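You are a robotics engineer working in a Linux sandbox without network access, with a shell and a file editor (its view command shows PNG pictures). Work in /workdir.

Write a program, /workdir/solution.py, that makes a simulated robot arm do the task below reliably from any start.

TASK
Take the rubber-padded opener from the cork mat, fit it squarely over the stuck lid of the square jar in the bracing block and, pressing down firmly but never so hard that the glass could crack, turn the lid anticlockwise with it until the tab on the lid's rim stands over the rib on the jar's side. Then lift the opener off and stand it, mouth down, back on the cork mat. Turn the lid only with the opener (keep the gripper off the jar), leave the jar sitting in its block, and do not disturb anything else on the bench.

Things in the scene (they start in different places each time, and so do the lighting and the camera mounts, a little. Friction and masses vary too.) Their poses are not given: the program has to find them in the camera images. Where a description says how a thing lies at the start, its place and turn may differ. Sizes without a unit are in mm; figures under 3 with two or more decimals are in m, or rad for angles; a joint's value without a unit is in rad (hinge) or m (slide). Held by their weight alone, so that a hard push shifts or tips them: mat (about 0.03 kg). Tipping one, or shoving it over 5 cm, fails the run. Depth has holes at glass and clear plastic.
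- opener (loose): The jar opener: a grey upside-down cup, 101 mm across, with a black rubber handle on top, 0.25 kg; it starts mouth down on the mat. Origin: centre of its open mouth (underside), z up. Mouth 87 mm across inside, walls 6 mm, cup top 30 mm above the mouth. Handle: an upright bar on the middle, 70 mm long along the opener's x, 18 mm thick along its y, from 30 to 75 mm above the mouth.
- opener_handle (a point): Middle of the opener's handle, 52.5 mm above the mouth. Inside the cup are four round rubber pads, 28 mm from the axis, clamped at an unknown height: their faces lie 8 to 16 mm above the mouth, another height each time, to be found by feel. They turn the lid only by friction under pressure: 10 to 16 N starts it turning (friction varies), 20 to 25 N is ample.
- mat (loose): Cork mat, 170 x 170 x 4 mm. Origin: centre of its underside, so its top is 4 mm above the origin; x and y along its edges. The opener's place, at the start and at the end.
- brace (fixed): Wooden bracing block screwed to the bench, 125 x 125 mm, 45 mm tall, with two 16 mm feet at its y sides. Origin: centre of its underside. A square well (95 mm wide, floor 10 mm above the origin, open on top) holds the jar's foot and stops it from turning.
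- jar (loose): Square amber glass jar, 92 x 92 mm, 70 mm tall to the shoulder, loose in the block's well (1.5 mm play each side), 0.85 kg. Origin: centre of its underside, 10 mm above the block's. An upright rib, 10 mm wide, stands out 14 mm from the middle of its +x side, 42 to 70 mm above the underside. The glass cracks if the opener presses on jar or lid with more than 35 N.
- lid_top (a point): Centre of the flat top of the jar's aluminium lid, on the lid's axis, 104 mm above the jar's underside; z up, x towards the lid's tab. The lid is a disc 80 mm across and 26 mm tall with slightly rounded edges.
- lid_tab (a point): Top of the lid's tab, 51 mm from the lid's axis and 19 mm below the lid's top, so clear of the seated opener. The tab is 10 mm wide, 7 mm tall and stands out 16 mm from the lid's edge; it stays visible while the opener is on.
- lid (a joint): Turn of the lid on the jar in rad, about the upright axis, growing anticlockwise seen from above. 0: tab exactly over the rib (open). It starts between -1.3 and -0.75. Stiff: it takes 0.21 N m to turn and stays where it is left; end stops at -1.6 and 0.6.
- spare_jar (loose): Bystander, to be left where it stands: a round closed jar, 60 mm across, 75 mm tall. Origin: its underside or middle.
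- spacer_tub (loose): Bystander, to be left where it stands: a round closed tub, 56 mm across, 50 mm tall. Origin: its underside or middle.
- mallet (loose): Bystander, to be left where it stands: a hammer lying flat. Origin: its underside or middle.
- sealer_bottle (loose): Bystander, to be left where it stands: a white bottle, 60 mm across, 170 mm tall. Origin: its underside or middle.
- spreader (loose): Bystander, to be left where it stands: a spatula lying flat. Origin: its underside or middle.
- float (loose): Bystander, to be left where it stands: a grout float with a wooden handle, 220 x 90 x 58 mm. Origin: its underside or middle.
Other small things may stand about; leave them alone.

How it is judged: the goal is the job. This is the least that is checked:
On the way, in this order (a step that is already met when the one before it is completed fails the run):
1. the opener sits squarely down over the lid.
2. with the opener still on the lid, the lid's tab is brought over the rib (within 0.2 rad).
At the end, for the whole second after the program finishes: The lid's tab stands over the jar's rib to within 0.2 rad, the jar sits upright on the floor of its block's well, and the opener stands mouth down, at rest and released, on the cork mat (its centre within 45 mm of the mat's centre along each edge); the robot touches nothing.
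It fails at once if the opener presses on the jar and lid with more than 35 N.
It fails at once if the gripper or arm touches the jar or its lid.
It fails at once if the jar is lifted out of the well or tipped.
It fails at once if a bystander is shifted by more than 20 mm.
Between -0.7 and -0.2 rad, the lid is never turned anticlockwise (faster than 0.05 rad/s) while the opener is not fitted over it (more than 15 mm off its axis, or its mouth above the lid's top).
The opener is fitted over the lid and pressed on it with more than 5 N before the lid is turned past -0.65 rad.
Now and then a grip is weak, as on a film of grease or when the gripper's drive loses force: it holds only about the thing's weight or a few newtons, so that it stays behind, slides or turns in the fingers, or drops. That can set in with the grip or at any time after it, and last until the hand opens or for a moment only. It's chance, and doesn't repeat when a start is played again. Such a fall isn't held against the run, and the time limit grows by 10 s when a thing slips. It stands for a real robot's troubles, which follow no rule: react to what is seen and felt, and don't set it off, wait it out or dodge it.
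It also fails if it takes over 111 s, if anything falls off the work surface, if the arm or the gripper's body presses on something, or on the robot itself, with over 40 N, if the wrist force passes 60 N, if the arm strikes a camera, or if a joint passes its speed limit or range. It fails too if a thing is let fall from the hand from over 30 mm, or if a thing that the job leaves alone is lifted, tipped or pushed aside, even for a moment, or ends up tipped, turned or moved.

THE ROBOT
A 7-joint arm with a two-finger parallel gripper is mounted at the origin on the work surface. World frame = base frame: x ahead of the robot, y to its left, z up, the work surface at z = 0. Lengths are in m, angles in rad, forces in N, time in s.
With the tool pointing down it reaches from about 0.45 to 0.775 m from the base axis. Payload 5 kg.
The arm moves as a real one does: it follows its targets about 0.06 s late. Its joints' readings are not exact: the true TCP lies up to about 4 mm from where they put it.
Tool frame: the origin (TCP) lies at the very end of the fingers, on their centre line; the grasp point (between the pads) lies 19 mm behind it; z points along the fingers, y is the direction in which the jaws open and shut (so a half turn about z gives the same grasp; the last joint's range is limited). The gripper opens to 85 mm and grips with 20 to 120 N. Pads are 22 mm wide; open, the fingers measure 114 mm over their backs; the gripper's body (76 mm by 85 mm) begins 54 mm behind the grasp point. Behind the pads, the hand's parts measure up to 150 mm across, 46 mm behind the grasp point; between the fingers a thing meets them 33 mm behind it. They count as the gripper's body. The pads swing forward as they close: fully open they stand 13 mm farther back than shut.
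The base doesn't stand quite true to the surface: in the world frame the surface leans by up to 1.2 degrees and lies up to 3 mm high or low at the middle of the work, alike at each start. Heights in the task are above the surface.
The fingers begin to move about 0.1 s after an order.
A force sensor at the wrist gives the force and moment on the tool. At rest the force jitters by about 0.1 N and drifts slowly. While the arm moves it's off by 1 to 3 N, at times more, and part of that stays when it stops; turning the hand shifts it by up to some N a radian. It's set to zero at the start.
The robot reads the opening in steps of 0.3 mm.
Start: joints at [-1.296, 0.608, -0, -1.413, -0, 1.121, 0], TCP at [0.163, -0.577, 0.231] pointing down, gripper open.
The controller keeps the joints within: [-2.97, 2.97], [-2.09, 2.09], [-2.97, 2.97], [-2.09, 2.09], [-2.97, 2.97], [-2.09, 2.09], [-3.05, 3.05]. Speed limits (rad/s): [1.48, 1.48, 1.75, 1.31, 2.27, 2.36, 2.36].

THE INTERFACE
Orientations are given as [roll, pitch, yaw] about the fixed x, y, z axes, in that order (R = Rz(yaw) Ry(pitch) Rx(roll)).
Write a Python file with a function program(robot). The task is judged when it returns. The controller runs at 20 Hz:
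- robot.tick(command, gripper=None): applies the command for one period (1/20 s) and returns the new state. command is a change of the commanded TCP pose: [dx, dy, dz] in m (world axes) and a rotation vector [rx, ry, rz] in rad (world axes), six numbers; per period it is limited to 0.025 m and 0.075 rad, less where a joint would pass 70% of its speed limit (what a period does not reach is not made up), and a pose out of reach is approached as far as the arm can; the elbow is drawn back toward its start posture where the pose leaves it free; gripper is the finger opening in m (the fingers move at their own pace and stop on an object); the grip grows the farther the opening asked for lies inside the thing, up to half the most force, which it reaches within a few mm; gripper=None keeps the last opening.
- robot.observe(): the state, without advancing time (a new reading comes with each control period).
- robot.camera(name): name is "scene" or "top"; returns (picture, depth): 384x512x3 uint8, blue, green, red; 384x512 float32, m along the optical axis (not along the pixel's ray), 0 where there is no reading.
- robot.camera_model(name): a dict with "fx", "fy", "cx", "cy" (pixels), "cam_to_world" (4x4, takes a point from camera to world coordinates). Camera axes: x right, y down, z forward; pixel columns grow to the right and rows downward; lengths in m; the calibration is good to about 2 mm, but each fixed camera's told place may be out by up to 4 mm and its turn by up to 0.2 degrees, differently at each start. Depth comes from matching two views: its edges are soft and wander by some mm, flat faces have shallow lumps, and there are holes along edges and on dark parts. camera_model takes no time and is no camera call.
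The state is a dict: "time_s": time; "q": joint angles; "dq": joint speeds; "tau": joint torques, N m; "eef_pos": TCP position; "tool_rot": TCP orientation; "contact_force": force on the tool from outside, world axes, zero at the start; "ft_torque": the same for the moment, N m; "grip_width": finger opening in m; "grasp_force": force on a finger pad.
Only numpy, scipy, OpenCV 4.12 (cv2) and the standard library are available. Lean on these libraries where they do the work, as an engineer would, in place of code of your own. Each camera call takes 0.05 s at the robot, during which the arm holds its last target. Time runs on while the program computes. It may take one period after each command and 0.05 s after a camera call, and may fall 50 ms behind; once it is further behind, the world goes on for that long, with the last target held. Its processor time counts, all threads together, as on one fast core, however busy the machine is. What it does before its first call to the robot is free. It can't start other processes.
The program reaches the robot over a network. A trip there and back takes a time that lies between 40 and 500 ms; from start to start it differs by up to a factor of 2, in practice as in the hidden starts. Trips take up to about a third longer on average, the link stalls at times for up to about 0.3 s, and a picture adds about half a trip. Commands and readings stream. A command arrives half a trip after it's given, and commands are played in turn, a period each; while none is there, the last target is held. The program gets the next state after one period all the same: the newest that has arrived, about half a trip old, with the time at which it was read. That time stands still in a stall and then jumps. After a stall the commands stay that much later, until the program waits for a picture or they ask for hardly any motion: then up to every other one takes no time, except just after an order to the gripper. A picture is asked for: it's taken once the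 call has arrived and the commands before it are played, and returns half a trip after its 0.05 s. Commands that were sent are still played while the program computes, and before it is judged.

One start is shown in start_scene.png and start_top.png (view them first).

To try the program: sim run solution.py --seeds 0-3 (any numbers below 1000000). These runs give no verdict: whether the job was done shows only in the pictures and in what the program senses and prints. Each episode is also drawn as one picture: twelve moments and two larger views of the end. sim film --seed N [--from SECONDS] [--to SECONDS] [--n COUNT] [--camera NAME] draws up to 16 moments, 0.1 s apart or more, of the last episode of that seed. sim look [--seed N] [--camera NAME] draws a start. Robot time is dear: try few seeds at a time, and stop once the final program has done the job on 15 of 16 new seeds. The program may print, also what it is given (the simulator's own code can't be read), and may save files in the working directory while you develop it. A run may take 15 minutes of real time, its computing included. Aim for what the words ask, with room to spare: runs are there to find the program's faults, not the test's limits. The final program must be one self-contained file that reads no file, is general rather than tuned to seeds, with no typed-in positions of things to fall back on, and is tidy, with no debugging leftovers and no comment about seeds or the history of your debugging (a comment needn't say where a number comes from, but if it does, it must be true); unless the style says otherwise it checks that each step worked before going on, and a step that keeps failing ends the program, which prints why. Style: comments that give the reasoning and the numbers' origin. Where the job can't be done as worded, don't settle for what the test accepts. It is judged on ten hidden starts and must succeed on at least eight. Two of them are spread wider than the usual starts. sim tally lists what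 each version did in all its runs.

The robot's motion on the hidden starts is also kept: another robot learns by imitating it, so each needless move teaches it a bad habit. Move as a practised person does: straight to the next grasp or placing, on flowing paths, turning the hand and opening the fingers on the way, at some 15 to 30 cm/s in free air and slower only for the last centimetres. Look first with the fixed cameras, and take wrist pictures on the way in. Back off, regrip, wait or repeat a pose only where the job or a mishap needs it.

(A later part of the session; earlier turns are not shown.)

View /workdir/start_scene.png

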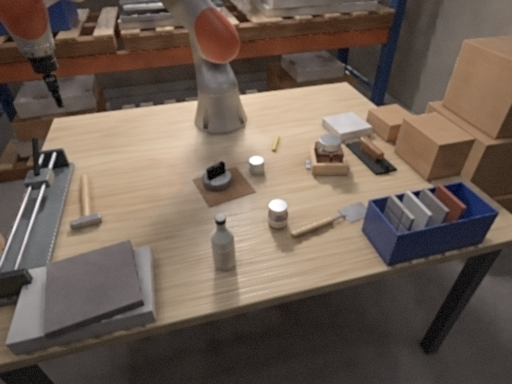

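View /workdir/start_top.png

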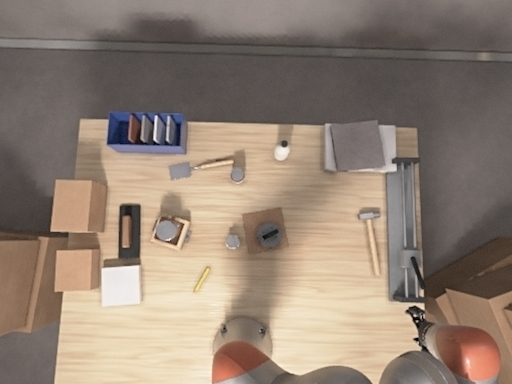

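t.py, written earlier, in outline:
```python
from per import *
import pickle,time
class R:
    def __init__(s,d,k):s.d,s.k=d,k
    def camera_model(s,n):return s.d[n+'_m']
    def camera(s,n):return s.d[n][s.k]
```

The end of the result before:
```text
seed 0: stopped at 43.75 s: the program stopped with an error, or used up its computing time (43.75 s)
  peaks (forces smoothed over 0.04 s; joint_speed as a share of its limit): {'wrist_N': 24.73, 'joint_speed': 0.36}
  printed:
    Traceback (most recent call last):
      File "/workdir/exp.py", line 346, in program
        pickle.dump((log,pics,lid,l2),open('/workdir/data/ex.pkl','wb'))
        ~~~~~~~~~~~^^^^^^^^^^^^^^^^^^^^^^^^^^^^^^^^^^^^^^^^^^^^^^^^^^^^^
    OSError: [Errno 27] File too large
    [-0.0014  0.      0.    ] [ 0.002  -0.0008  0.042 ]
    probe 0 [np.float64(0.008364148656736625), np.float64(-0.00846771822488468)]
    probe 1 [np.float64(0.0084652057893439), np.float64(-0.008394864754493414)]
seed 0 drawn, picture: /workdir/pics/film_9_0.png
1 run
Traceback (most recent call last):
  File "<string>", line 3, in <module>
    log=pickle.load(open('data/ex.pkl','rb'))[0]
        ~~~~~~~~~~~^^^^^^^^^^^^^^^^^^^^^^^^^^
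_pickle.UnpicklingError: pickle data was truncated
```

```bash
cd /workdir; ls -l data/ex.pkl; cat > rec.py <<'E'
import pickle,numpy as np
u=pickle._Unpickler(open('data/ex.pkl','rb'))
try:u.load()
except Exception as e:print(e)
log=[v for v in u.memo.values() if isinstance(v,list) and len(v)>200][0]
for i,l in enumerate(log):
    if i%(7 if l[0] in('go','probe','back','ret','carry') else 3)==0:
        a=np.array(l[1:]);print(l[0],'%.2f'%a[0],'z %.1f'%(a[3]*1e3),'e %.1f %.1f %.1f'%tuple((a[5:8]-a[1:4])*1e3),'y %.2f %.2f'%(a[4],a[8]),'F %.1f %.1f %.1f'%tuple(a[9:12]),'T %.2f %.2f %.2f'%tuple(a[12:15]),'g %.1f %.0f'%(a[15]*1e3,a[16]))
E
python3 rec.py
```

View /workdir/pics/film_9_0.png

```text
-rw-r--r-- 1 agent agent 67108864 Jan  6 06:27 data/ex.pkl

go 0.51 z 237.7 e -0.1 -0.0 0.0 y -1.30 -1.30 F 0.0 0.0 -0.1 T -0.01 0.00 0.00 g 85.2 0
go 0.86 z 237.7 e -12.7 -3.4 -0.0 y -1.28 -1.29 F -0.1 -0.9 0.0 T -0.03 0.02 0.00 g 64.9 0
go 1.21 z 237.7 e -26.0 -8.7 0.0 y -1.25 -1.27 F 0.3 0.7 -0.5 T -0.03 0.02 -0.00 g 59.9 0
go 1.56 z 237.7 e -35.7 -16.1 0.0 y -1.20 -1.23 F -1.3 0.5 0.1 T -0.03 0.03 0.00 g 59.9 0
go 1.91 z 237.7 e -41.1 -25.7 -0.0 y -1.13 -1.17 F 0.1 -0.7 0.0 T -0.03 0.02 0.00 g 59.9 0
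go 2.26 z 237.7 e -41.8 -36.3 -0.0 y -1.06 -1.10 F 0.2 0.3 0.8 T -0.03 0.03 0.00 g 59.9 0
go 2.61 z 237.7 e -37.6 -46.3 -0.0 y -0.98 -1.02 F -0.4 -0.7 -0.5 T -0.04 0.00 0.00 g 59.9 0
go 2.96 z 237.7 e -29.6 -53.9 -0.0 y -0.89 -0.94 F -0.7 -0.1 0.7 T -0.03 0.02 -0.00 g 59.9 0
go 3.31 z 237.7 e -19.1 -57.6 -0.0 y -0.81 -0.86 F 0.9 -1.4 -0.4 T -0.03 0.01 -0.00 g 59.9 0
go 3.66 z 237.7 e -8.3 -56.5 -0.0 y -0.73 -0.78 F -1.1 -0.5 -1.0 T -0.02 0.00 0.00 g 59.9 0
go 4.01 z 237.7 e 0.6 -50.9 -0.0 y -0.66 -0.70 F -0.5 1.1 -0.4 T -0.01 0.01 0.00 g 59.9 0
go 4.36 z 237.7 e 6.2 -41.4 -0.0 y -0.60 -0.64 F -0.8 0.0 -1.0 T -0.01 0.03 0.01 g 59.9 0
go 4.71 z 231.9 e 7.5 -29.2 5.8 y -0.56 -0.58 F -1.0 -0.6 0.5 T -0.00 0.02 0.01 g 59.9 0
go 5.06 z 166.1 e 5.0 -14.6 42.8 y -0.54 -0.55 F -0.7 -0.6 -0.1 T -0.01 0.02 0.00 g 59.9 0
go 5.41 z 80.4 e 0.2 -0.5 45.6 y -0.53 -0.53 F -1.8 1.4 -1.4 T -0.00 0.04 0.00 g 59.9 0
go 5.76 z 42.0 e -0.2 -0.0 11.5 y -0.53 -0.53 F -0.9 -0.5 -0.9 T -0.01 0.04 0.01 g 59.9 0
close 5.91 z 42.0 e -0.2 -0.1 0.2 y -0.53 -0.53 F -0.7 -0.4 -1.2 T -0.03 0.03 0.00 g 59.9 0
close 6.06 z 42.0 e -0.0 -0.0 -0.0 y -0.53 -0.53 F -0.7 -0.1 -0.2 T -0.02 0.02 -0.00 g 52.9 0
close 6.21 z 42.0 e -0.0 0.0 -0.0 y -0.53 -0.53 F -0.8 -0.1 -0.4 T -0.02 0.03 0.00 g 30.6 0
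close 6.36 z 42.0 e 0.1 0.1 0.2 y -0.53 -0.53 F -0.7 0.2 3.6 T -0.02 0.05 -0.02 g 17.0 59
close 6.51 z 42.0 e 0.1 0.1 0.2 y -0.53 -0.53 F -0.8 0.3 4.0 T -0.01 0.06 -0.02 g 17.0 59
close 6.66 z 42.0 e 0.1 0.1 0.2 y -0.53 -0.53 F -0.8 0.5 4.0 T 0.01 0.07 -0.01 g 17.0 59
carry 6.81 z 43.1 e 0.1 0.1 -0.9 y -0.53 -0.53 F -0.7 0.4 3.9 T 0.02 0.06 -0.01 g 17.0 59
carry 7.16 z 94.7 e -0.3 -0.1 -36.0 y -0.53 -0.53 F -0.3 1.0 -2.0 T -0.02 0.03 -0.00 g 17.0 58
carry 7.51 z 167.7 e -5.4 18.8 -38.3 y -0.57 -0.54 F -1.4 1.5 -2.6 T 0.06 0.03 0.01 g 17.0 58
carry 7.86 z 190.0 e -8.0 43.7 -3.4 y -0.68 -0.61 F 0.3 0.9 0.2 T 0.03 0.00 -0.00 g 17.0 58
carry 8.21 z 190.0 e -1.9 58.1 -0.1 y -0.84 -0.75 F -2.3 1.5 -1.6 T 0.00 0.01 0.00 g 17.0 58
carry 8.56 z 190.0 e 9.0 60.5 -0.1 y -1.03 -0.93 F -0.2 -0.9 -2.4 T -0.01 -0.00 0.00 g 17.0 58
carry 8.91 z 190.0 e 17.1 51.3 -0.1 y -1.19 -1.11 F -0.2 -1.2 -2.0 T -0.05 -0.01 0.00 g 17.0 58
carry 9.26 z 190.0 e 16.6 33.3 -0.1 y -1.32 -1.26 F 0.1 -0.5 -1.9 T -0.06 0.01 0.00 g 17.0 58
carry 9.61 z 175.1 e 5.6 9.3 14.0 y -1.37 -1.36 F 0.8 -1.2 0.0 T -0.08 0.03 0.00 g 17.0 58
h 9.96 z 164.0 e -0.2 0.1 0.5 y -1.37 -1.37 F -0.5 -0.2 -3.7 T -0.03 0.01 -0.01 g 17.0 58
adj 10.63 z 164.0 e 1.4 -0.5 -0.1 y -1.37 -1.37 F -0.2 -0.1 -2.1 T -0.02 0.00 -0.00 g 17.0 58
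h 10.78 z 164.0 e 1.4 -0.5 -0.1 y -1.37 -1.37 F -0.0 -0.6 -2.1 T -0.04 -0.04 -0.00 g 17.0 58
h 10.93 z 164.0 e -0.1 0.0 -0.1 y -1.37 -1.37 F -0.2 0.1 -2.3 T -0.02 0.01 0.01 g 17.0 58
down 11.08 z 163.8 e -0.1 0.0 0.1 y -1.37 -1.37 F -0.1 0.1 -2.3 T -0.02 0.00 -0.00 g 17.0 58
down 11.23 z 163.2 e -0.1 0.0 0.7 y -1.37 -1.37 F -0.2 0.4 -2.2 T -0.02 0.01 0.01 g 17.0 58
down 11.38 z 162.6 e -0.1 0.0 0.7 y -1.37 -1.37 F -0.5 0.1 -2.3 T -0.02 0.01 -0.00 g 17.0 58
down 11.53 z 162.0 e -0.1 0.0 0.7 y -1.37 -1.37 F -0.4 0.1 -2.2 T -0.01 0.01 -0.00 g 17.0 58
down 11.68 z 161.4 e -0.1 0.0 0.7 y -1.37 -1.37 F -0.1 0.1 -2.1 T -0.02 0.01 0.00 g 17.0 58
down 11.82 z 160.8 e -0.1 0.0 0.7 y -1.37 -1.37 F -0.0 0.1 -2.3 T -0.02 0.01 0.00 g 17.0 58
down 11.98 z 160.2 e -0.1 0.0 0.7 y -1.37 -1.37 F 0.3 0.1 -2.4 T -0.03 -0.01 0.00 g 17.0 58
down 12.13 z 159.6 e -0.1 0.0 0.7 y -1.37 -1.37 F 0.1 0.0 -2.6 T -0.02 -0.00 0.01 g 17.0 58
down 12.28 z 159.0 e -0.1 0.0 0.7 y -1.37 -1.37 F -0.1 0.2 -2.5 T -0.01 0.00 -0.00 g 17.0 58
down 12.43 z 158.4 e -0.1 0.0 0.7 y -1.37 -1.37 F -0.3 0.4 -2.3 T -0.02 0.01 0.00 g 17.0 58
down 12.58 z 157.8 e -0.1 0.0 0.7 y -1.37 -1.37 F 0.2 0.4 -2.4 T -0.01 -0.01 0.00 g 17.0 58
down 12.73 z 157.2 e -0.1 0.0 0.7 y -1.37 -1.37 F -0.1 0.2 -2.4 T -0.01 0.00 0.00 g 17.0 58
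down 12.88 z 156.6 e -0.1 0.0 0.7 y -1.37 -1.37 F 0.1 0.3 -2.2 T -0.01 -0.01 -0.00 g 17.0 58
down 13.03 z 156.0 e -0.1 0.0 0.7 y -1.37 -1.37 F 0.3 0.0 -2.2 T -0.02 -0.01 0.00 g 17.0 58
down 13.18 z 155.4 e -0.1 0.0 0.7 y -1.37 -1.37 F 0.1 0.2 -2.1 T -0.02 -0.01 0.00 g 17.0 58
down 13.33 z 154.8 e -0.1 0.0 0.7 y -1.37 -1.37 F -0.2 -0.1 -2.3 T -0.03 0.00 -0.01 g 17.0 58
down 13.48 z 154.2 e -0.1 0.0 0.7 y -1.37 -1.37 F -0.6 0.3 -2.2 T -0.02 0.01 0.00 g 17.0 58
down 13.63 z 153.6 e -0.1 0.0 0.7 y -1.37 -1.37 F -0.3 -0.1 -2.4 T -0.03 0.01 -0.00 g 17.0 58
down 13.78 z 153.0 e -0.1 0.0 0.7 y -1.37 -1.37 F -0.1 0.0 -1.7 T -0.03 -0.02 -0.03 g 17.0 59
h 13.93 z 152.6 e -0.0 -0.0 0.6 y -1.37 -1.37 F 0.4 -0.1 -2.0 T -0.10 -0.26 -0.01 g 17.0 59
h 14.08 z 152.6 e 0.1 -0.0 -0.0 y -1.37 -1.37 F 1.2 -0.2 -2.0 T -0.16 -0.40 -0.01 g 17.0 59
h 14.23 z 152.6 e 0.1 -0.0 -0.0 y -1.37 -1.37 F 1.1 -0.3 -2.0 T -0.14 -0.36 0.01 g 17.0 59
up 14.38 z 153.2 e 0.1 -0.0 -0.6 y -1.37 -1.37 F 1.0 -0.2 -2.1 T -0.16 -0.36 0.00 g 17.0 59
up 14.53 z 154.1 e 0.0 -0.0 -1.2 y -1.37 -1.37 F 1.0 -0.1 -2.2 T -0.12 -0.28 -0.01 g 17.0 59
up 14.68 z 155.0 e -0.0 0.0 -1.2 y -1.37 -1.37 F -0.2 0.3 -2.5 T -0.01 0.01 0.02 g 17.0 59
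h 14.83 z 155.6 e -0.1 0.0 -0.9 y -1.37 -1.37 F -0.4 0.1 -2.6 T -0.02 0.01 -0.00 g 17.0 59
h 14.98 z 155.6 e -0.1 0.0 -0.1 y -1.37 -1.37 F -0.2 0.2 -2.4 T -0.02 0.00 -0.00 g 17.0 59
probe 15.38 z 155.6 e -0.8 0.0 -0.1 y -1.37 -1.37 F -0.2 -0.2 -2.6 T -0.03 0.00 0.00 g 17.0 59
probe 15.73 z 155.6 e -0.8 0.0 -0.1 y -1.37 -1.37 F 0.4 0.2 -2.5 T -0.02 -0.01 0.01 g 17.0 59
probe 16.08 z 155.6 e -0.8 0.0 -0.1 y -1.37 -1.37 F 0.1 0.2 -2.5 T -0.01 0.01 0.00 g 17.0 59
probe 16.43 z 155.6 e -0.8 0.0 -0.1 y -1.37 -1.37 F -0.5 -0.1 -2.3 T -0.01 0.01 0.00 g 17.0 59
probe 16.78 z 155.6 e -0.8 0.0 -0.1 y -1.37 -1.37 F -0.3 0.3 -2.6 T -0.01 0.00 0.01 g 17.0 59
probe 17.13 z 155.6 e -0.8 0.0 -0.1 y -1.37 -1.37 F -0.1 0.1 -2.0 T -0.02 -0.01 0.00 g 17.0 59
back 17.48 z 155.6 e 1.7 0.0 -0.1 y -1.37 -1.37 F -0.1 -0.3 -2.8 T -0.04 0.01 -0.00 g 17.0 59
h 17.83 z 155.6 e 0.3 -0.0 -0.0 y -1.37 -1.37 F -1.0 0.4 -2.2 T -0.02 0.07 0.00 g 17.0 59
h 17.98 z 155.6 e -0.1 0.0 -0.1 y -1.37 -1.37 F -0.1 0.4 -2.5 T -0.01 -0.00 -0.00 g 17.0 59
probe 18.18 z 155.6 e 0.7 0.0 -0.1 y -1.37 -1.37 F 0.1 0.2 -2.6 T -0.01 -0.01 0.00 g 17.0 59
probe 18.53 z 155.6 e 0.7 0.0 -0.1 y -1.37 -1.37 F 0.0 -0.1 -2.0 T -0.03 -0.01 0.00 g 17.0 59
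probe 18.88 z 155.6 e 0.7 0.0 -0.1 y -1.37 -1.37 F 0.2 0.0 -2.3 T -0.03 -0.00 -0.00 g 17.0 59
probe 19.23 z 155.6 e 0.7 0.0 -0.1 y -1.37 -1.37 F -0.0 0.3 -2.2 T -0.01 -0.01 0.00 g 17.0 59
probe 19.58 z 155.6 e 0.7 0.0 -0.1 y -1.37 -1.37 F 0.4 0.3 -2.5 T -0.01 -0.02 0.00 g 17.0 59
probe 19.93 z 155.6 e 0.7 0.0 -0.1 y -1.37 -1.37 F 0.0 0.3 -2.4 T -0.02 0.00 0.00 g 17.0 59
probe 20.27 z 155.6 e 0.7 0.0 -0.1 y -1.37 -1.37 F 0.1 0.0 -2.4 T -0.02 -0.00 0.00 g 17.0 59
back 20.63 z 155.6 e -4.1 -0.0 -0.1 y -1.37 -1.37 F 0.0 -0.4 -2.9 T -0.02 0.00 0.01 g 17.0 59
h 20.83 z 155.6 e -0.0 0.1 -0.1 y -1.37 -1.37 F -0.2 0.2 -1.8 T -0.02 0.00 0.00 g 17.0 59
h 20.98 z 155.6 e -0.1 0.0 -0.1 y -1.37 -1.37 F -0.2 0.1 -2.0 T -0.02 0.00 0.01 g 17.0 59
probe 21.33 z 155.6 e -0.1 -0.7 -0.1 y -1.37 -1.37 F -0.0 0.4 -2.0 T -0.01 0.01 0.00 g 17.0 59
probe 21.68 z 155.6 e -0.1 -0.7 -0.1 y -1.37 -1.37 F 0.0 0.5 -2.7 T -0.01 0.00 0.01 g 17.0 59
probe 22.03 z 155.6 e -0.1 -0.7 -0.1 y -1.37 -1.37 F -0.1 0.4 -2.1 T -0.01 -0.00 0.00 g 17.0 59
probe 22.38 z 155.6 e -0.1 -0.8 -0.1 y -1.37 -1.37 F 0.0 0.6 -2.3 T -0.01 0.00 0.00 g 17.0 59
probe 22.73 z 155.6 e -0.1 -0.7 -0.1 y -1.37 -1.37 F -0.1 0.2 -2.4 T -0.02 -0.00 -0.00 g 17.0 59
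probe 23.08 z 155.6 e -0.1 -0.7 -0.1 y -1.37 -1.37 F -0.1 -0.1 -2.2 T -0.03 -0.00 -0.00 g 17.0 59
back 23.43 z 155.6 e -0.1 1.8 -0.1 y -1.37 -1.37 F -0.1 0.2 -2.2 T -0.02 0.00 0.01 g 17.0 59
h 23.68 z 155.6 e -0.0 4.1 -0.1 y -1.37 -1.37 F -1.7 0.3 -2.0 T -0.02 0.01 0.00 g 17.0 59
h 23.83 z 155.6 e -0.1 -0.1 -0.1 y -1.37 -1.37 F 0.1 -0.2 -2.5 T -0.04 -0.00 0.00 g 17.0 59
probe 24.12 z 155.6 e -0.1 0.8 -0.1 y -1.37 -1.37 F 0.1 0.3 -2.7 T -0.01 0.01 0.00 g 17.0 59
probe 24.48 z 155.6 e -0.1 0.8 -0.1 y -1.37 -1.37 F -0.1 -0.0 -2.5 T -0.02 0.00 0.00 g 17.0 59
probe 24.83 z 155.6 e -0.1 0.8 -0.1 y -1.37 -1.37 F -0.3 0.5 -2.4 T -0.01 0.01 0.00 g 17.0 59
probe 25.18 z 155.6 e -0.1 0.8 -0.1 y -1.37 -1.37 F -0.2 0.1 -2.6 T -0.01 0.01 0.00 g 17.0 59
probe 25.53 z 155.6 e -0.1 0.8 -0.1 y -1.37 -1.37 F -0.2 0.1 -2.3 T -0.02 0.00 0.00 g 17.0 59
probe 25.88 z 155.6 e -0.1 0.8 -0.1 y -1.37 -1.37 F -0.2 0.2 -2.1 T -0.02 0.01 0.00 g 17.0 59
probe 26.23 z 155.6 e -0.1 0.8 -0.1 y -1.37 -1.37 F -0.1 -0.1 -2.1 T -0.03 0.00 -0.01 g 17.0 59
back 26.58 z 155.6 e -0.1 -4.1 -0.1 y -1.37 -1.37 F -0.2 -0.5 -2.3 T -0.04 0.01 0.00 g 17.0 59
press 26.83 z 155.3 e -0.1 0.0 0.2 y -1.37 -1.37 F -0.1 -0.0 -2.4 T -0.03 0.01 -0.00 g 17.0 59
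press 26.92 z 155.0 e -0.1 0.0 0.4 y -1.37 -1.37 F -0.1 -0.0 -2.5 T -0.03 0.01 0.00 g 17.0 59
press 27.13 z 154.7 e -0.1 0.0 0.4 y -1.37 -1.37 F -0.0 -0.0 -2.6 T -0.02 0.01 0.00 g 17.0 59
press 27.28 z 154.4 e -0.1 0.0 0.6 y -1.37 -1.37 F 0.2 0.1 -2.5 T -0.02 -0.01 0.00 g 17.0 59
press 27.43 z 154.1 e -0.1 0.0 0.4 y -1.37 -1.37 F 0.2 0.0 -2.5 T -0.03 -0.00 -0.01 g 17.0 59
press 27.58 z 153.8 e -0.1 0.0 0.4 y -1.37 -1.37 F 0.1 0.1 -2.3 T -0.02 -0.00 0.00 g 17.0 59
press 27.73 z 153.5 e -0.1 0.0 0.4 y -1.37 -1.37 F -0.1 0.1 -2.5 T -0.02 0.00 0.01 g 17.0 59
press 27.88 z 153.2 e -0.0 0.0 0.4 y -1.37 -1.37 F -0.2 0.1 -1.5 T -0.03 -0.03 0.02 g 17.0 59
press 28.03 z 152.9 e -0.0 0.0 0.4 y -1.37 -1.37 F -0.4 0.3 0.2 T -0.02 -0.03 0.01 g 17.0 59
press 28.18 z 152.6 e 0.1 -0.0 0.4 y -1.37 -1.37 F 1.1 -0.3 -2.3 T -0.14 -0.35 0.02 g 17.0 59
press 28.32 z 152.3 e 0.1 -0.0 0.4 y -1.37 -1.37 F 1.2 -0.4 -2.1 T -0.15 -0.38 -0.02 g 17.0 59
press 28.48 z 152.0 e 0.1 -0.0 0.4 y -1.37 -1.37 F 1.3 -0.5 -2.1 T -0.16 -0.39 -0.02 g 17.0 59
press 28.63 z 151.7 e 0.1 -0.0 0.4 y -1.37 -1.37 F 1.6 -0.4 -2.1 T -0.15 -0.39 0.00 g 17.0 59
press 28.78 z 151.4 e 0.1 -0.0 0.4 y -1.37 -1.37 F 1.5 -0.2 -2.0 T -0.15 -0.39 0.02 g 17.0 59
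press 28.93 z 151.1 e 0.1 -0.0 0.4 y -1.37 -1.37 F 1.5 -0.1 -2.1 T -0.15 -0.39 -0.00 g 17.0 59
press 29.08 z 150.8 e 0.1 -0.0 0.4 y -1.37 -1.37 F 1.4 -0.3 -2.0 T -0.15 -0.38 -0.01 g 17.0 59
press 29.23 z 150.5 e 0.1 -0.0 0.4 y -1.37 -1.37 F 1.4 -0.6 -2.2 T -0.15 -0.37 0.01 g 17.0 59
press 29.38 z 150.2 e 0.1 -0.0 0.4 y -1.37 -1.37 F 1.4 -0.5 -2.2 T -0.15 -0.37 0.01 g 17.0 59
press 29.53 z 149.9 e 0.1 -0.0 0.4 y -1.37 -1.37 F 1.2 -0.1 -2.5 T -0.14 -0.36 -0.00 g 17.0 59
press 29.68 z 149.6 e 0.1 -0.0 0.4 y -1.37 -1.37 F 1.4 -0.3 -2.3 T -0.13 -0.37 -0.00 g 17.0 59
press 29.83 z 149.3 e 0.1 -0.0 0.4 y -1.37 -1.37 F 1.3 -0.2 -2.2 T -0.14 -0.37 0.00 g 17.0 59
press 29.98 z 149.0 e 0.1 -0.0 0.4 y -1.37 -1.37 F 1.6 -0.1 -2.0 T -0.14 -0.37 0.00 g 17.0 59
press 30.13 z 148.7 e 0.1 -0.0 0.4 y -1.37 -1.37 F 1.3 -0.3 -2.0 T -0.14 -0.39 0.00 g 17.0 59
press 30.15 z 148.4 e 0.1 -0.0 0.7 y -1.37 -1.37 F 1.3 -0.4 -1.8 T -0.15 -0.39 -0.00 g 17.0 59
press 30.43 z 148.1 e 0.1 -0.0 0.6 y -1.37 -1.37 F 1.5 -0.5 -1.7 T -0.14 -0.38 0.00 g 17.0 59
press 30.58 z 147.8 e 0.1 -0.0 0.4 y -1.37 -1.37 F 1.6 -0.5 -2.1 T -0.15 -0.41 -0.01 g 17.0 59
press 30.73 z 147.5 e 0.1 -0.0 0.4 y -1.37 -1.37 F 1.5 -0.3 -1.7 T -0.15 -0.40 0.00 g 17.0 59
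press 30.88 z 147.2 e 0.1 -0.0 0.5 y -1.37 -1.37 F 1.6 -0.4 -1.6 T -0.16 -0.41 0.00 g 17.0 59
press 31.03 z 146.9 e 0.1 -0.0 0.4 y -1.37 -1.37 F 1.5 -0.5 -1.7 T -0.16 -0.41 -0.00 g 17.0 59
press 31.18 z 146.6 e 0.1 -0.0 0.4 y -1.37 -1.37 F 1.6 -0.4 -1.6 T -0.16 -0.43 -0.00 g 17.0 59
press 31.33 z 146.3 e 0.1 -0.0 0.4 y -1.37 -1.37 F 1.8 -0.4 -1.6 T -0.17 -0.43 0.00 g 17.0 59
press 31.48 z 146.0 e 0.1 -0.0 0.4 y -1.37 -1.37 F 1.7 -0.4 -1.6 T -0.17 -0.43 -0.00 g 17.0 59
press 31.63 z 145.7 e 0.1 -0.0 0.4 y -1.37 -1.37 F 1.7 -0.4 -1.7 T -0.17 -0.43 -0.00 g 17.0 59
press 31.78 z 145.4 e 0.1 -0.0 0.4 y -1.37 -1.37 F 1.8 -0.4 -1.8 T -0.17 -0.44 0.00 g 17.0 59
press 31.93 z 145.1 e 0.1 -0.0 0.4 y -1.37 -1.37 F 1.7 -0.5 -1.8 T -0.18 -0.45 0.00 g 17.0 59
press 32.08 z 144.8 e 0.1 -0.0 0.4 y -1.37 -1.37 F 1.9 -0.4 -1.7 T -0.17 -0.45 0.00 g 17.0 59
press 32.23 z 144.5 e 0.1 -0.0 0.4 y -1.37 -1.37 F 1.7 -0.4 -1.7 T -0.17 -0.44 0.00 g 17.0 59
press 32.38 z 144.2 e 0.1 -0.0 0.4 y -1.37 -1.37 F 1.7 -0.4 -1.7 T -0.17 -0.45 -0.01 g 17.0 59
press 32.53 z 143.9 e 0.1 -0.0 0.4 y -1.37 -1.37 F 1.8 -0.5 -1.9 T -0.17 -0.45 -0.00 g 17.0 59
press 32.68 z 143.6 e 0.1 -0.0 0.4 y -1.37 -1.37 F 1.7 -0.7 -1.5 T -0.18 -0.45 -0.01 g 17.0 59
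press 32.83 z 143.3 e 0.1 -0.0 0.4 y -1.37 -1.37 F 1.5 -0.6 -1.5 T -0.17 -0.45 0.00 g 17.0 59
press 32.98 z 143.0 e 0.1 -0.0 0.5 y -1.37 -1.37 F 1.4 -0.6 -1.4 T -0.18 -0.45 -0.00 g 17.0 59
press 33.13 z 142.7 e 0.1 -0.0 0.5 y -1.37 -1.37 F 1.6 -0.4 -1.0 T -0.16 -0.43 0.00 g 17.0 59
press 33.28 z 142.4 e 0.1 -0.1 0.5 y -1.37 -1.37 F 0.8 -0.1 2.9 T -0.09 -0.26 -0.01 g 17.0 59
press 33.43 z 142.1 e 0.2 -0.1 0.7 y -1.37 -1.37 F 0.0 0.2 7.8 T 0.03 -0.02 0.01 g 17.0 60
press 33.58 z 141.8 e 0.2 -0.1 0.8 y -1.37 -1.37 F -1.3 0.8 12.6 T 0.15 0.23 0.00 g 17.0 61
h 33.73 z 141.7 e 0.3 -0.1 0.8 y -1.37 -1.37 F -2.3 1.4 17.8 T 0.28 0.50 0.01 g 17.0 61
h 33.88 z 141.7 e 0.3 -0.2 0.7 y -1.37 -1.37 F -3.1 1.6 21.5 T 0.37 0.70 0.01 g 17.0 62
h 34.03 z 141.7 e 0.3 -0.2 0.7 y -1.37 -1.37 F -3.2 1.7 21.3 T 0.38 0.70 -0.00 g 17.0 62
turn 34.74 z 141.7 e 0.3 -0.2 0.7 y -1.37 -1.37 F -3.1 1.7 21.4 T 0.38 0.70 0.00 g 17.0 62
turn 34.89 z 141.7 e 0.3 -0.2 0.7 y -1.35 -1.37 F -3.1 1.9 21.2 T 0.38 0.70 -0.02 g 17.0 62
turn 35.04 z 141.7 e 0.3 -0.2 0.7 y -1.29 -1.36 F -2.7 1.7 20.2 T 0.33 0.65 -0.21 g 17.0 62
turn 35.19 z 141.7 e 0.3 -0.2 0.7 y -1.22 -1.31 F -2.8 0.3 20.2 T 0.08 0.64 -0.21 g 17.0 62
turn 35.34 z 141.7 e 0.3 -0.3 0.7 y -1.13 -1.24 F -2.3 -1.0 20.4 T -0.26 0.60 -0.22 g 17.0 62
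turn 35.49 z 141.7 e 0.3 -0.5 0.7 y -1.02 -1.15 F -2.6 -3.4 19.0 T -0.69 0.52 -0.22 g 17.0 62
turn 35.64 z 141.7 e 0.4 -0.6 0.7 y -0.91 -1.05 F -0.6 -3.5 17.7 T -0.88 0.20 -0.23 g 17.0 61
turn 35.79 z 141.7 e 0.5 -0.7 0.8 y -0.80 -0.94 F -0.4 -5.0 17.3 T -1.37 0.05 -0.24 g 17.0 61
turn 35.94 z 141.7 e 0.6 -0.8 0.8 y -0.69 -0.83 F 0.5 -6.1 17.5 T -1.58 -0.22 -0.24 g 17.0 61
turn 36.09 z 141.6 e 0.7 -0.8 0.8 y -0.59 -0.72 F 1.2 -5.0 17.7 T -1.31 -0.37 -0.23 g 17.0 61
turn 36.24 z 141.6 e 0.7 -0.8 0.9 y -0.50 -0.62 F 1.2 -5.7 17.0 T -1.29 -0.56 -0.23 g 17.0 61
turn 36.39 z 141.6 e 0.8 -0.8 0.9 y -0.43 -0.53 F 1.5 -6.1 17.5 T -1.53 -0.62 -0.23 g 17.0 61
turn 36.54 z 141.6 e 0.8 -0.8 0.9 y -0.39 -0.45 F 2.6 -4.7 18.7 T -1.08 -0.65 -0.23 g 17.0 61
turn 36.69 z 141.5 e 0.8 -0.7 0.9 y -0.37 -0.40 F 2.1 -5.1 18.3 T -1.30 -0.67 -0.22 g 17.0 61
h 36.84 z 141.5 e 0.9 -0.8 0.9 y -0.37 -0.38 F 2.8 -5.6 18.7 T -1.32 -0.82 -0.23 g 17.0 61
h 36.99 z 141.5 e 0.9 -0.7 0.9 y -0.37 -0.37 F 3.0 -5.2 18.5 T -1.31 -0.82 -0.23 g 17.0 61
ret 37.81 z 155.3 e 0.8 -0.7 -12.7 y -0.37 -0.37 F 3.8 -3.9 8.5 T -0.94 -1.00 -0.12 g 17.0 60
ret 38.16 z 189.9 e -9.1 -15.2 -15.1 y -0.37 -0.37 F -2.3 -0.8 -1.6 T -0.10 0.06 0.00 g 17.0 59
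ret 38.51 z 190.0 e -17.9 -37.9 -0.1 y -0.37 -0.37 F -1.4 -1.6 -1.9 T -0.06 0.03 0.00 g 17.0 59
ret 38.86 z 190.0 e -16.2 -54.2 -0.1 y -0.37 -0.37 F -1.2 -0.0 -1.4 T -0.04 0.01 0.00 g 17.0 59
ret 39.21 z 190.0 e -6.8 -61.1 -0.1 y -0.37 -0.37 F -1.8 0.3 -2.9 T -0.04 0.01 0.01 g 17.0 59
ret 39.56 z 190.0 e 3.7 -55.8 -0.1 y -0.37 -0.37 F 0.1 0.2 -2.9 T 0.02 -0.01 0.00 g 17.0 59
ret 39.91 z 172.6 e 8.2 -38.8 16.8 y -0.37 -0.37 F 0.4 0.2 -0.2 T 0.02 0.01 0.01 g 17.0 59
ret 40.26 z 101.9 e 3.5 -11.7 41.8 y -0.37 -0.37 F -1.7 1.8 -1.0 T 0.04 0.04 -0.00 g 17.0 59
ret 40.61 z 47.1 e -0.2 -0.0 23.5 y -0.37 -0.37 F -1.0 0.1 -3.6 T -0.02 0.02 0.01 g 17.0 59
down 40.81 z 44.6 e -0.3 -0.1 2.2 y -0.37 -0.37 F -1.2 -0.2 -3.7 T -0.02 0.04 0.01 g 17.0 59
down 40.96 z 44.0 e -0.1 -0.0 0.6 y -0.37 -0.37 F -1.2 -0.0 -1.9 T -0.01 0.04 0.01 g 17.0 59
down 41.11 z 43.4 e -0.1 -0.0 0.7 y -0.37 -0.37 F -1.2 0.1 -2.1 T -0.02 0.03 0.01 g 17.0 59
down 41.26 z 42.8 e -0.1 -0.0 0.7 y -0.37 -0.37 F -0.8 0.0 -2.2 T -0.01 0.02 0.01 g 17.0 59
down 41.41 z 42.2 e -0.1 -0.0 0.7 y -0.37 -0.37 F -0.8 0.1 -2.3 T -0.03 0.03 0.01 g 17.0 59
down 41.56 z 41.6 e -0.1 -0.0 0.7 y -0.37 -0.37 F -1.0 0.2 -2.2 T -0.01 0.02 0.00 g 17.0 59
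open 41.71 z 41.4 e -0.0 0.0 0.7 y -0.37 -0.37 F -6.5 -1.6 16.6 T -0.43 1.18 -0.01 g 17.0 61
open 41.86 z 41.4 e -0.0 0.0 0.6 y -0.37 -0.37 F -1.6 0.0 6.3 T -0.12 0.24 0.01 g 17.6 23
open 42.01 z 41.4 e -0.0 0.0 0.0 y -0.37 -0.37 F -0.8 0.0 0.1 T -0.02 0.03 0.01 g 39.3 0
open 42.16 z 41.4 e -0.0 0.0 -0.0 y -0.37 -0.37 F -0.7 0.1 -0.2 T -0.01 0.03 0.00 g 50.0 0
open 42.31 z 41.4 e -0.0 0.0 -0.0 y -0.37 -0.37 F -0.7 0.1 -0.1 T -0.01 0.03 0.00 g 50.0 0
up 42.45 z 45.5 e -0.0 0.0 -4.1 y -0.37 -0.37 F -0.8 -0.0 -0.1 T -0.01 0.03 0.01 g 50.0 0
up 42.61 z 63.1 e -0.2 -0.0 -20.0 y -0.37 -0.37 F -0.8 -0.0 -1.1 T -0.02 0.03 0.00 g 50.0 0
up 42.75 z 87.1 e -0.2 -0.1 -31.1 y -0.37 -0.37 F -0.9 -0.1 -1.2 T -0.02 0.02 -0.00 g 50.0 0
up 42.91 z 109.2 e -0.0 -0.0 -29.1 y -0.37 -0.37 F -0.8 0.6 -1.5 T -0.02 0.03 0.01 g 50.0 0
up 43.06 z 121.0 e 0.1 0.0 -17.5 y -0.37 -0.37 F -0.7 0.8 1.3 T -0.02 0.04 0.01 g 50.0 0
```

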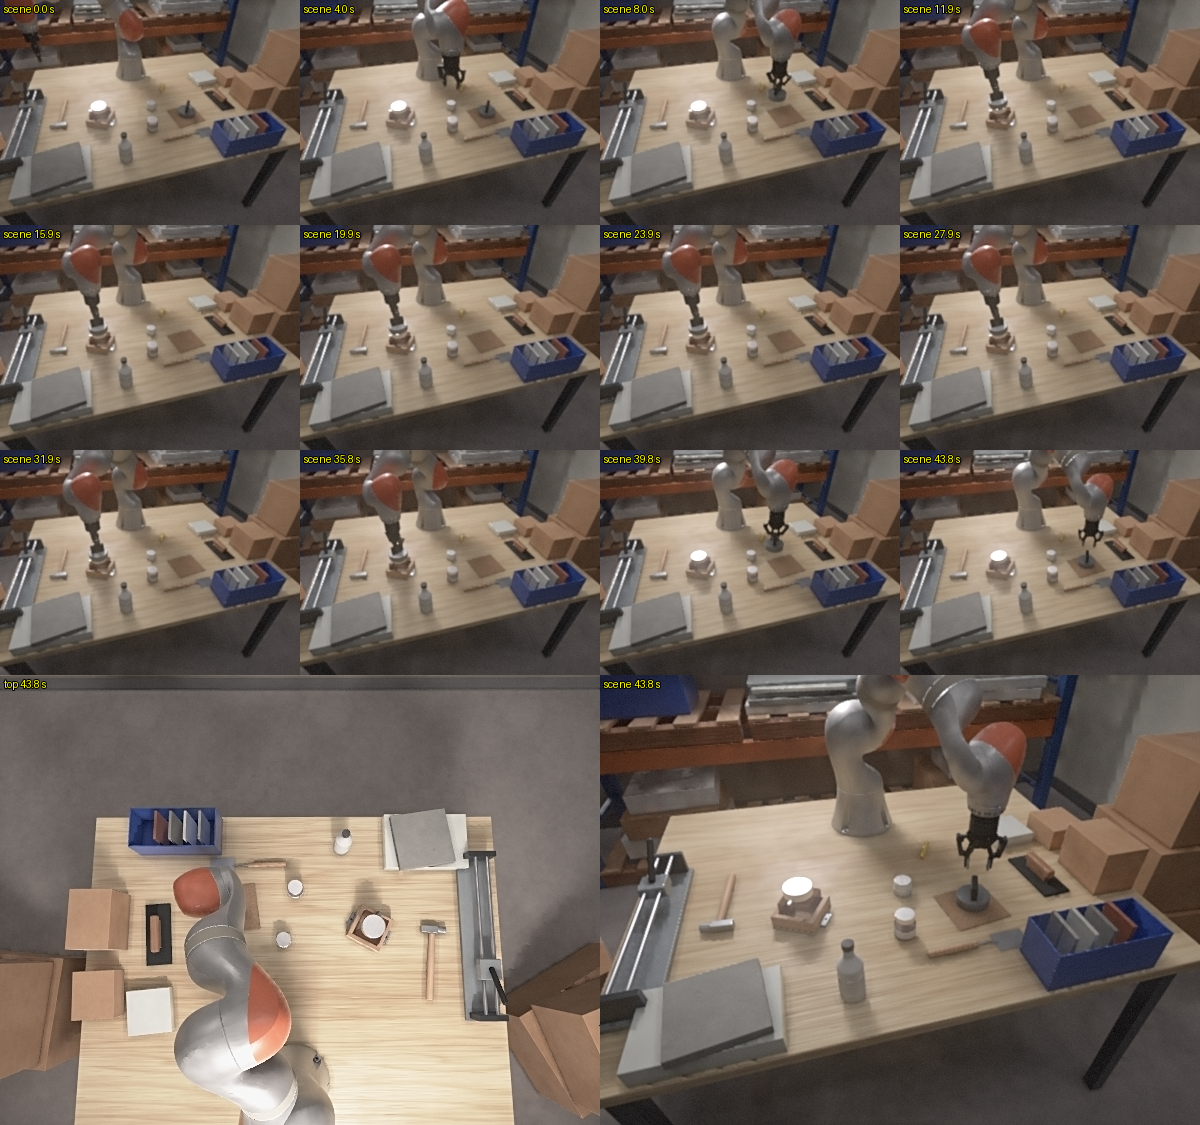

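```bash
cd /workdir; cat > t3.py <<'E'
from t import *
import matplotlib; matplotlib.use('Agg'); import matplotlib.pyplot as plt
E
python3 t3.py 2>&1 | tail -1; cat > t3.py <<'E'
from t import *
np.set_printoptions(precision=2,suppress=True,linewidth=200)
def rng(c,top,size,height,inner):
    f=azimuth(c.origin-top);out=[]
    face=np.array([r*heading(f+np.linspace(-1.6,1.6,24)) for r in np.linspace(inner,size-.009,5)])
    wall=np.array([size*heading(f+np.linspace(-.9,.9,24))-d*UP for d in np.linspace(.007,height-.008,5)])
    for p in(face,wall):
        p=p+top;d=cv2.remap(c.depth,c.project(p).astype(np.float32),None,cv2.INTER_NEAREST)-(p-c.origin)@c.axes[:,2]
        out.append(np.median(d[abs(d)<.02]))
    return np.array(out)*1e3
A=[];rows=[]
for i in range(8):
    d=pickle.load(open(f'data/s{i}.pkl','rb'))
    for k in (0,1,2):
        r=R(d,k);top,sc=Camera(r,'top'),Camera(r,'scene')
        lid=find_lid(top);o,a=find_opener(top,MAT_TOP);o=o+CUP_HEIGHT*UP
        l2=fit_cylinder(sc,sc.picture,lid,LID_RADIUS,LID_HEIGHT,.016);o2=fit_cylinder(sc,sc.picture,o,CUP_RADIUS,CUP_HEIGHT,.016)
        x=np.r_[rng(sc,l2,.04,.026,.005),rng(sc,o2,CUP_RADIUS,.03,.028)];A.append(x);print(i,x,(l2-lid)[:2]*1e3,(o2-o)[:2]*1e3,a)
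    b=find_block_turn(top,lid);row=[]
    for c,l in((top,lid),(sc,l2)):
        an=b+np.arange(-2,1,.01);P=np.array([at_height(l,TAB_TOP)+r*heading(an) for r in np.arange(.075,.03,-.0005)]);px=c.project(P)
        z=cv2.remap(c.points[...,2]*c.valid,px.astype(np.float32),None,cv2.INTER_NEAREST)
        row+=[c.sample(c.picture,px),np.dstack([c.sample(c.tint,px)[...,0]*2]*3),cv2.applyColorMap(np.clip(z/.13*255,0,255).astype(np.uint8),cv2.COLORMAP_TURBO)]
    row=np.hstack(row).clip(0,255).astype(np.uint8);row[:8,::50]=(0,255,0);row[48,::4]=(0,255,0);rows.append(row)
cv2.imwrite('a.png',np.vstack(rows))
A=np.array(A);print(A.mean(0),A.std(0),A[:,:2].mean(1).std(),A[:,2:].mean(1).std())
u=pickle._Unpickler(open('data/ex.pkl','rb'))
try:u.load()
except Exception as e:pass
log=[v for v in u.memo.values() if isinstance(v,list) and len(v)>200][0]
L=np.array([l[1:] for l in log if l[0]=='press']);m=(L[:,3]<.152)&(L[:,3]>.1435);n=L[:,3]>.1536;w=L[m,9:15].mean(0)-L[n,9:15].mean(0);print(w,w[4]/w[0],w[3]/w[1])
L=np.array([l[1:] for l in log if l[0]=='turn']);print(np.polyfit(L[:,9],L[:,13],1),np.polyfit(L[:,10],L[:,12],1))
cs=[v for v in u.memo.values() if isinstance(v,dict) and 'tint' in v];ims=[]
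for v in cs:
    c=Camera.__new__(Camera);c.__dict__=v;p=np.array([.526,-.268,.114]);ims.append(draw(c,p,p[None],32,320))
cv2.imwrite('b.png',np.hstack(ims[:6]))
E
python3 t3.py
```

View /workdir/a.png

View /workdir/b.png

```text
ModuleNotFoundError: No module named 'matplotlib'
0 [-0.64  1.92 -0.34  2.38] [-3.2  0. ] [-1.6 -2. ] 2.6098974897726723
0 [0.73 0.96 0.28 1.62] [-2.8  0. ] [-2. -2.] 2.614523191769361
0 [-0.26  1.84  0.04  1.33] [-2.8  0. ] [-1.6 -1.6] 2.5990161928644993
1 [0.29 5.11 0.84 3.35] [ 4.8 -9.2] [ 4.  -8.8] -2.6979359427225846
1 [-0.21  4.77  1.96  1.43] [ 5.2 -8.4] [ 4.  -8.4] -2.6926029992411014
1 [0.16 4.45 1.76 2.17] [ 5.2 -8.4] [ 4.8 -8. ] -2.7063562094331477
2 [2.49 2.43 1.12 1.33] [-7.2  2.4] [-3.2  2.8] 2.464369553559448
2 [-0.66  2.94  2.3   3.  ] [-7.2  2.4] [-3.2  3.2] 2.478667175270479
2 [0.85 3.2  0.69 3.1 ] [-6.8  2.4] [-3.6  2.8] 2.4761548426095783
3 [0.74 5.35 0.26 1.81] [ 2.4 -0.8] [2.8 2. ] -2.3719298498769206
3 [-1.82  3.49  0.4   2.31] [ 2.  -0.8] [2.8 1.6] -2.387011351868364
3 [0.83 4.61 0.85 2.22] [ 2.  -0.4] [2.8 2. ] -2.3821185944303602
4 [-0.89  3.06 -0.77  2.2 ] [4.8 2. ] [4.8 0.4] 2.186060414249342
4 [0.06 3.81 0.33 0.5 ] [4.8 2. ] [ 4.4 -0.4] 2.194792312882989
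4 [-0.54  4.42 -1.13  2.74] [4.8 2.4] [5.2 0.8] 2.2018859430371727
5 [-1.89  2.17 -2.    3.45] [ 0.8 -4.4] [ 2.8 -4. ] 2.5737519719106596
5 [-0.81  3.01 -1.69  1.45] [ 0.4 -4.4] [ 2.4 -3.2] 2.586438259126999
5 [-0.5   3.55 -1.66  2.45] [ 0.8 -4.4] [ 2.8 -4. ] 2.5723098520526086
6 [1.21 4.45 1.83 1.76] [3.2 4. ] [5.2 3.6] 2.9254573938515556
6 [2.46 4.98 1.18 2.49] [3.2 3.6] [4.8 4. ] 2.929736007409187
6 [1.34 4.7  2.36 1.56] [3.2 3.6] [5.2 2.8] 2.9394326898268366
7 [1.67 3.54 0.39 6.06] [7.2 0.4] [4.8 3.2] -3.1602238552566835
7 [3.07 5.41 0.5  6.73] [ 7.6 -0.4] [4.8 3.2] -3.147415822256434
7 [4.75 5.47 0.79 5.17] [7.6 0.4] [4.4 3.6] -3.157498154422335
[0.52 3.73 0.43 2.61] [1.53 1.24 1.2  1.47] 1.1899097311749187 0.921608862169877
[ 1.58 -0.41  0.61 -0.13 -0.41  0.  ] -0.2590752864479792 0.32048445505164963
[-0.27 -0.11] [ 0.24 -0.  ]
```

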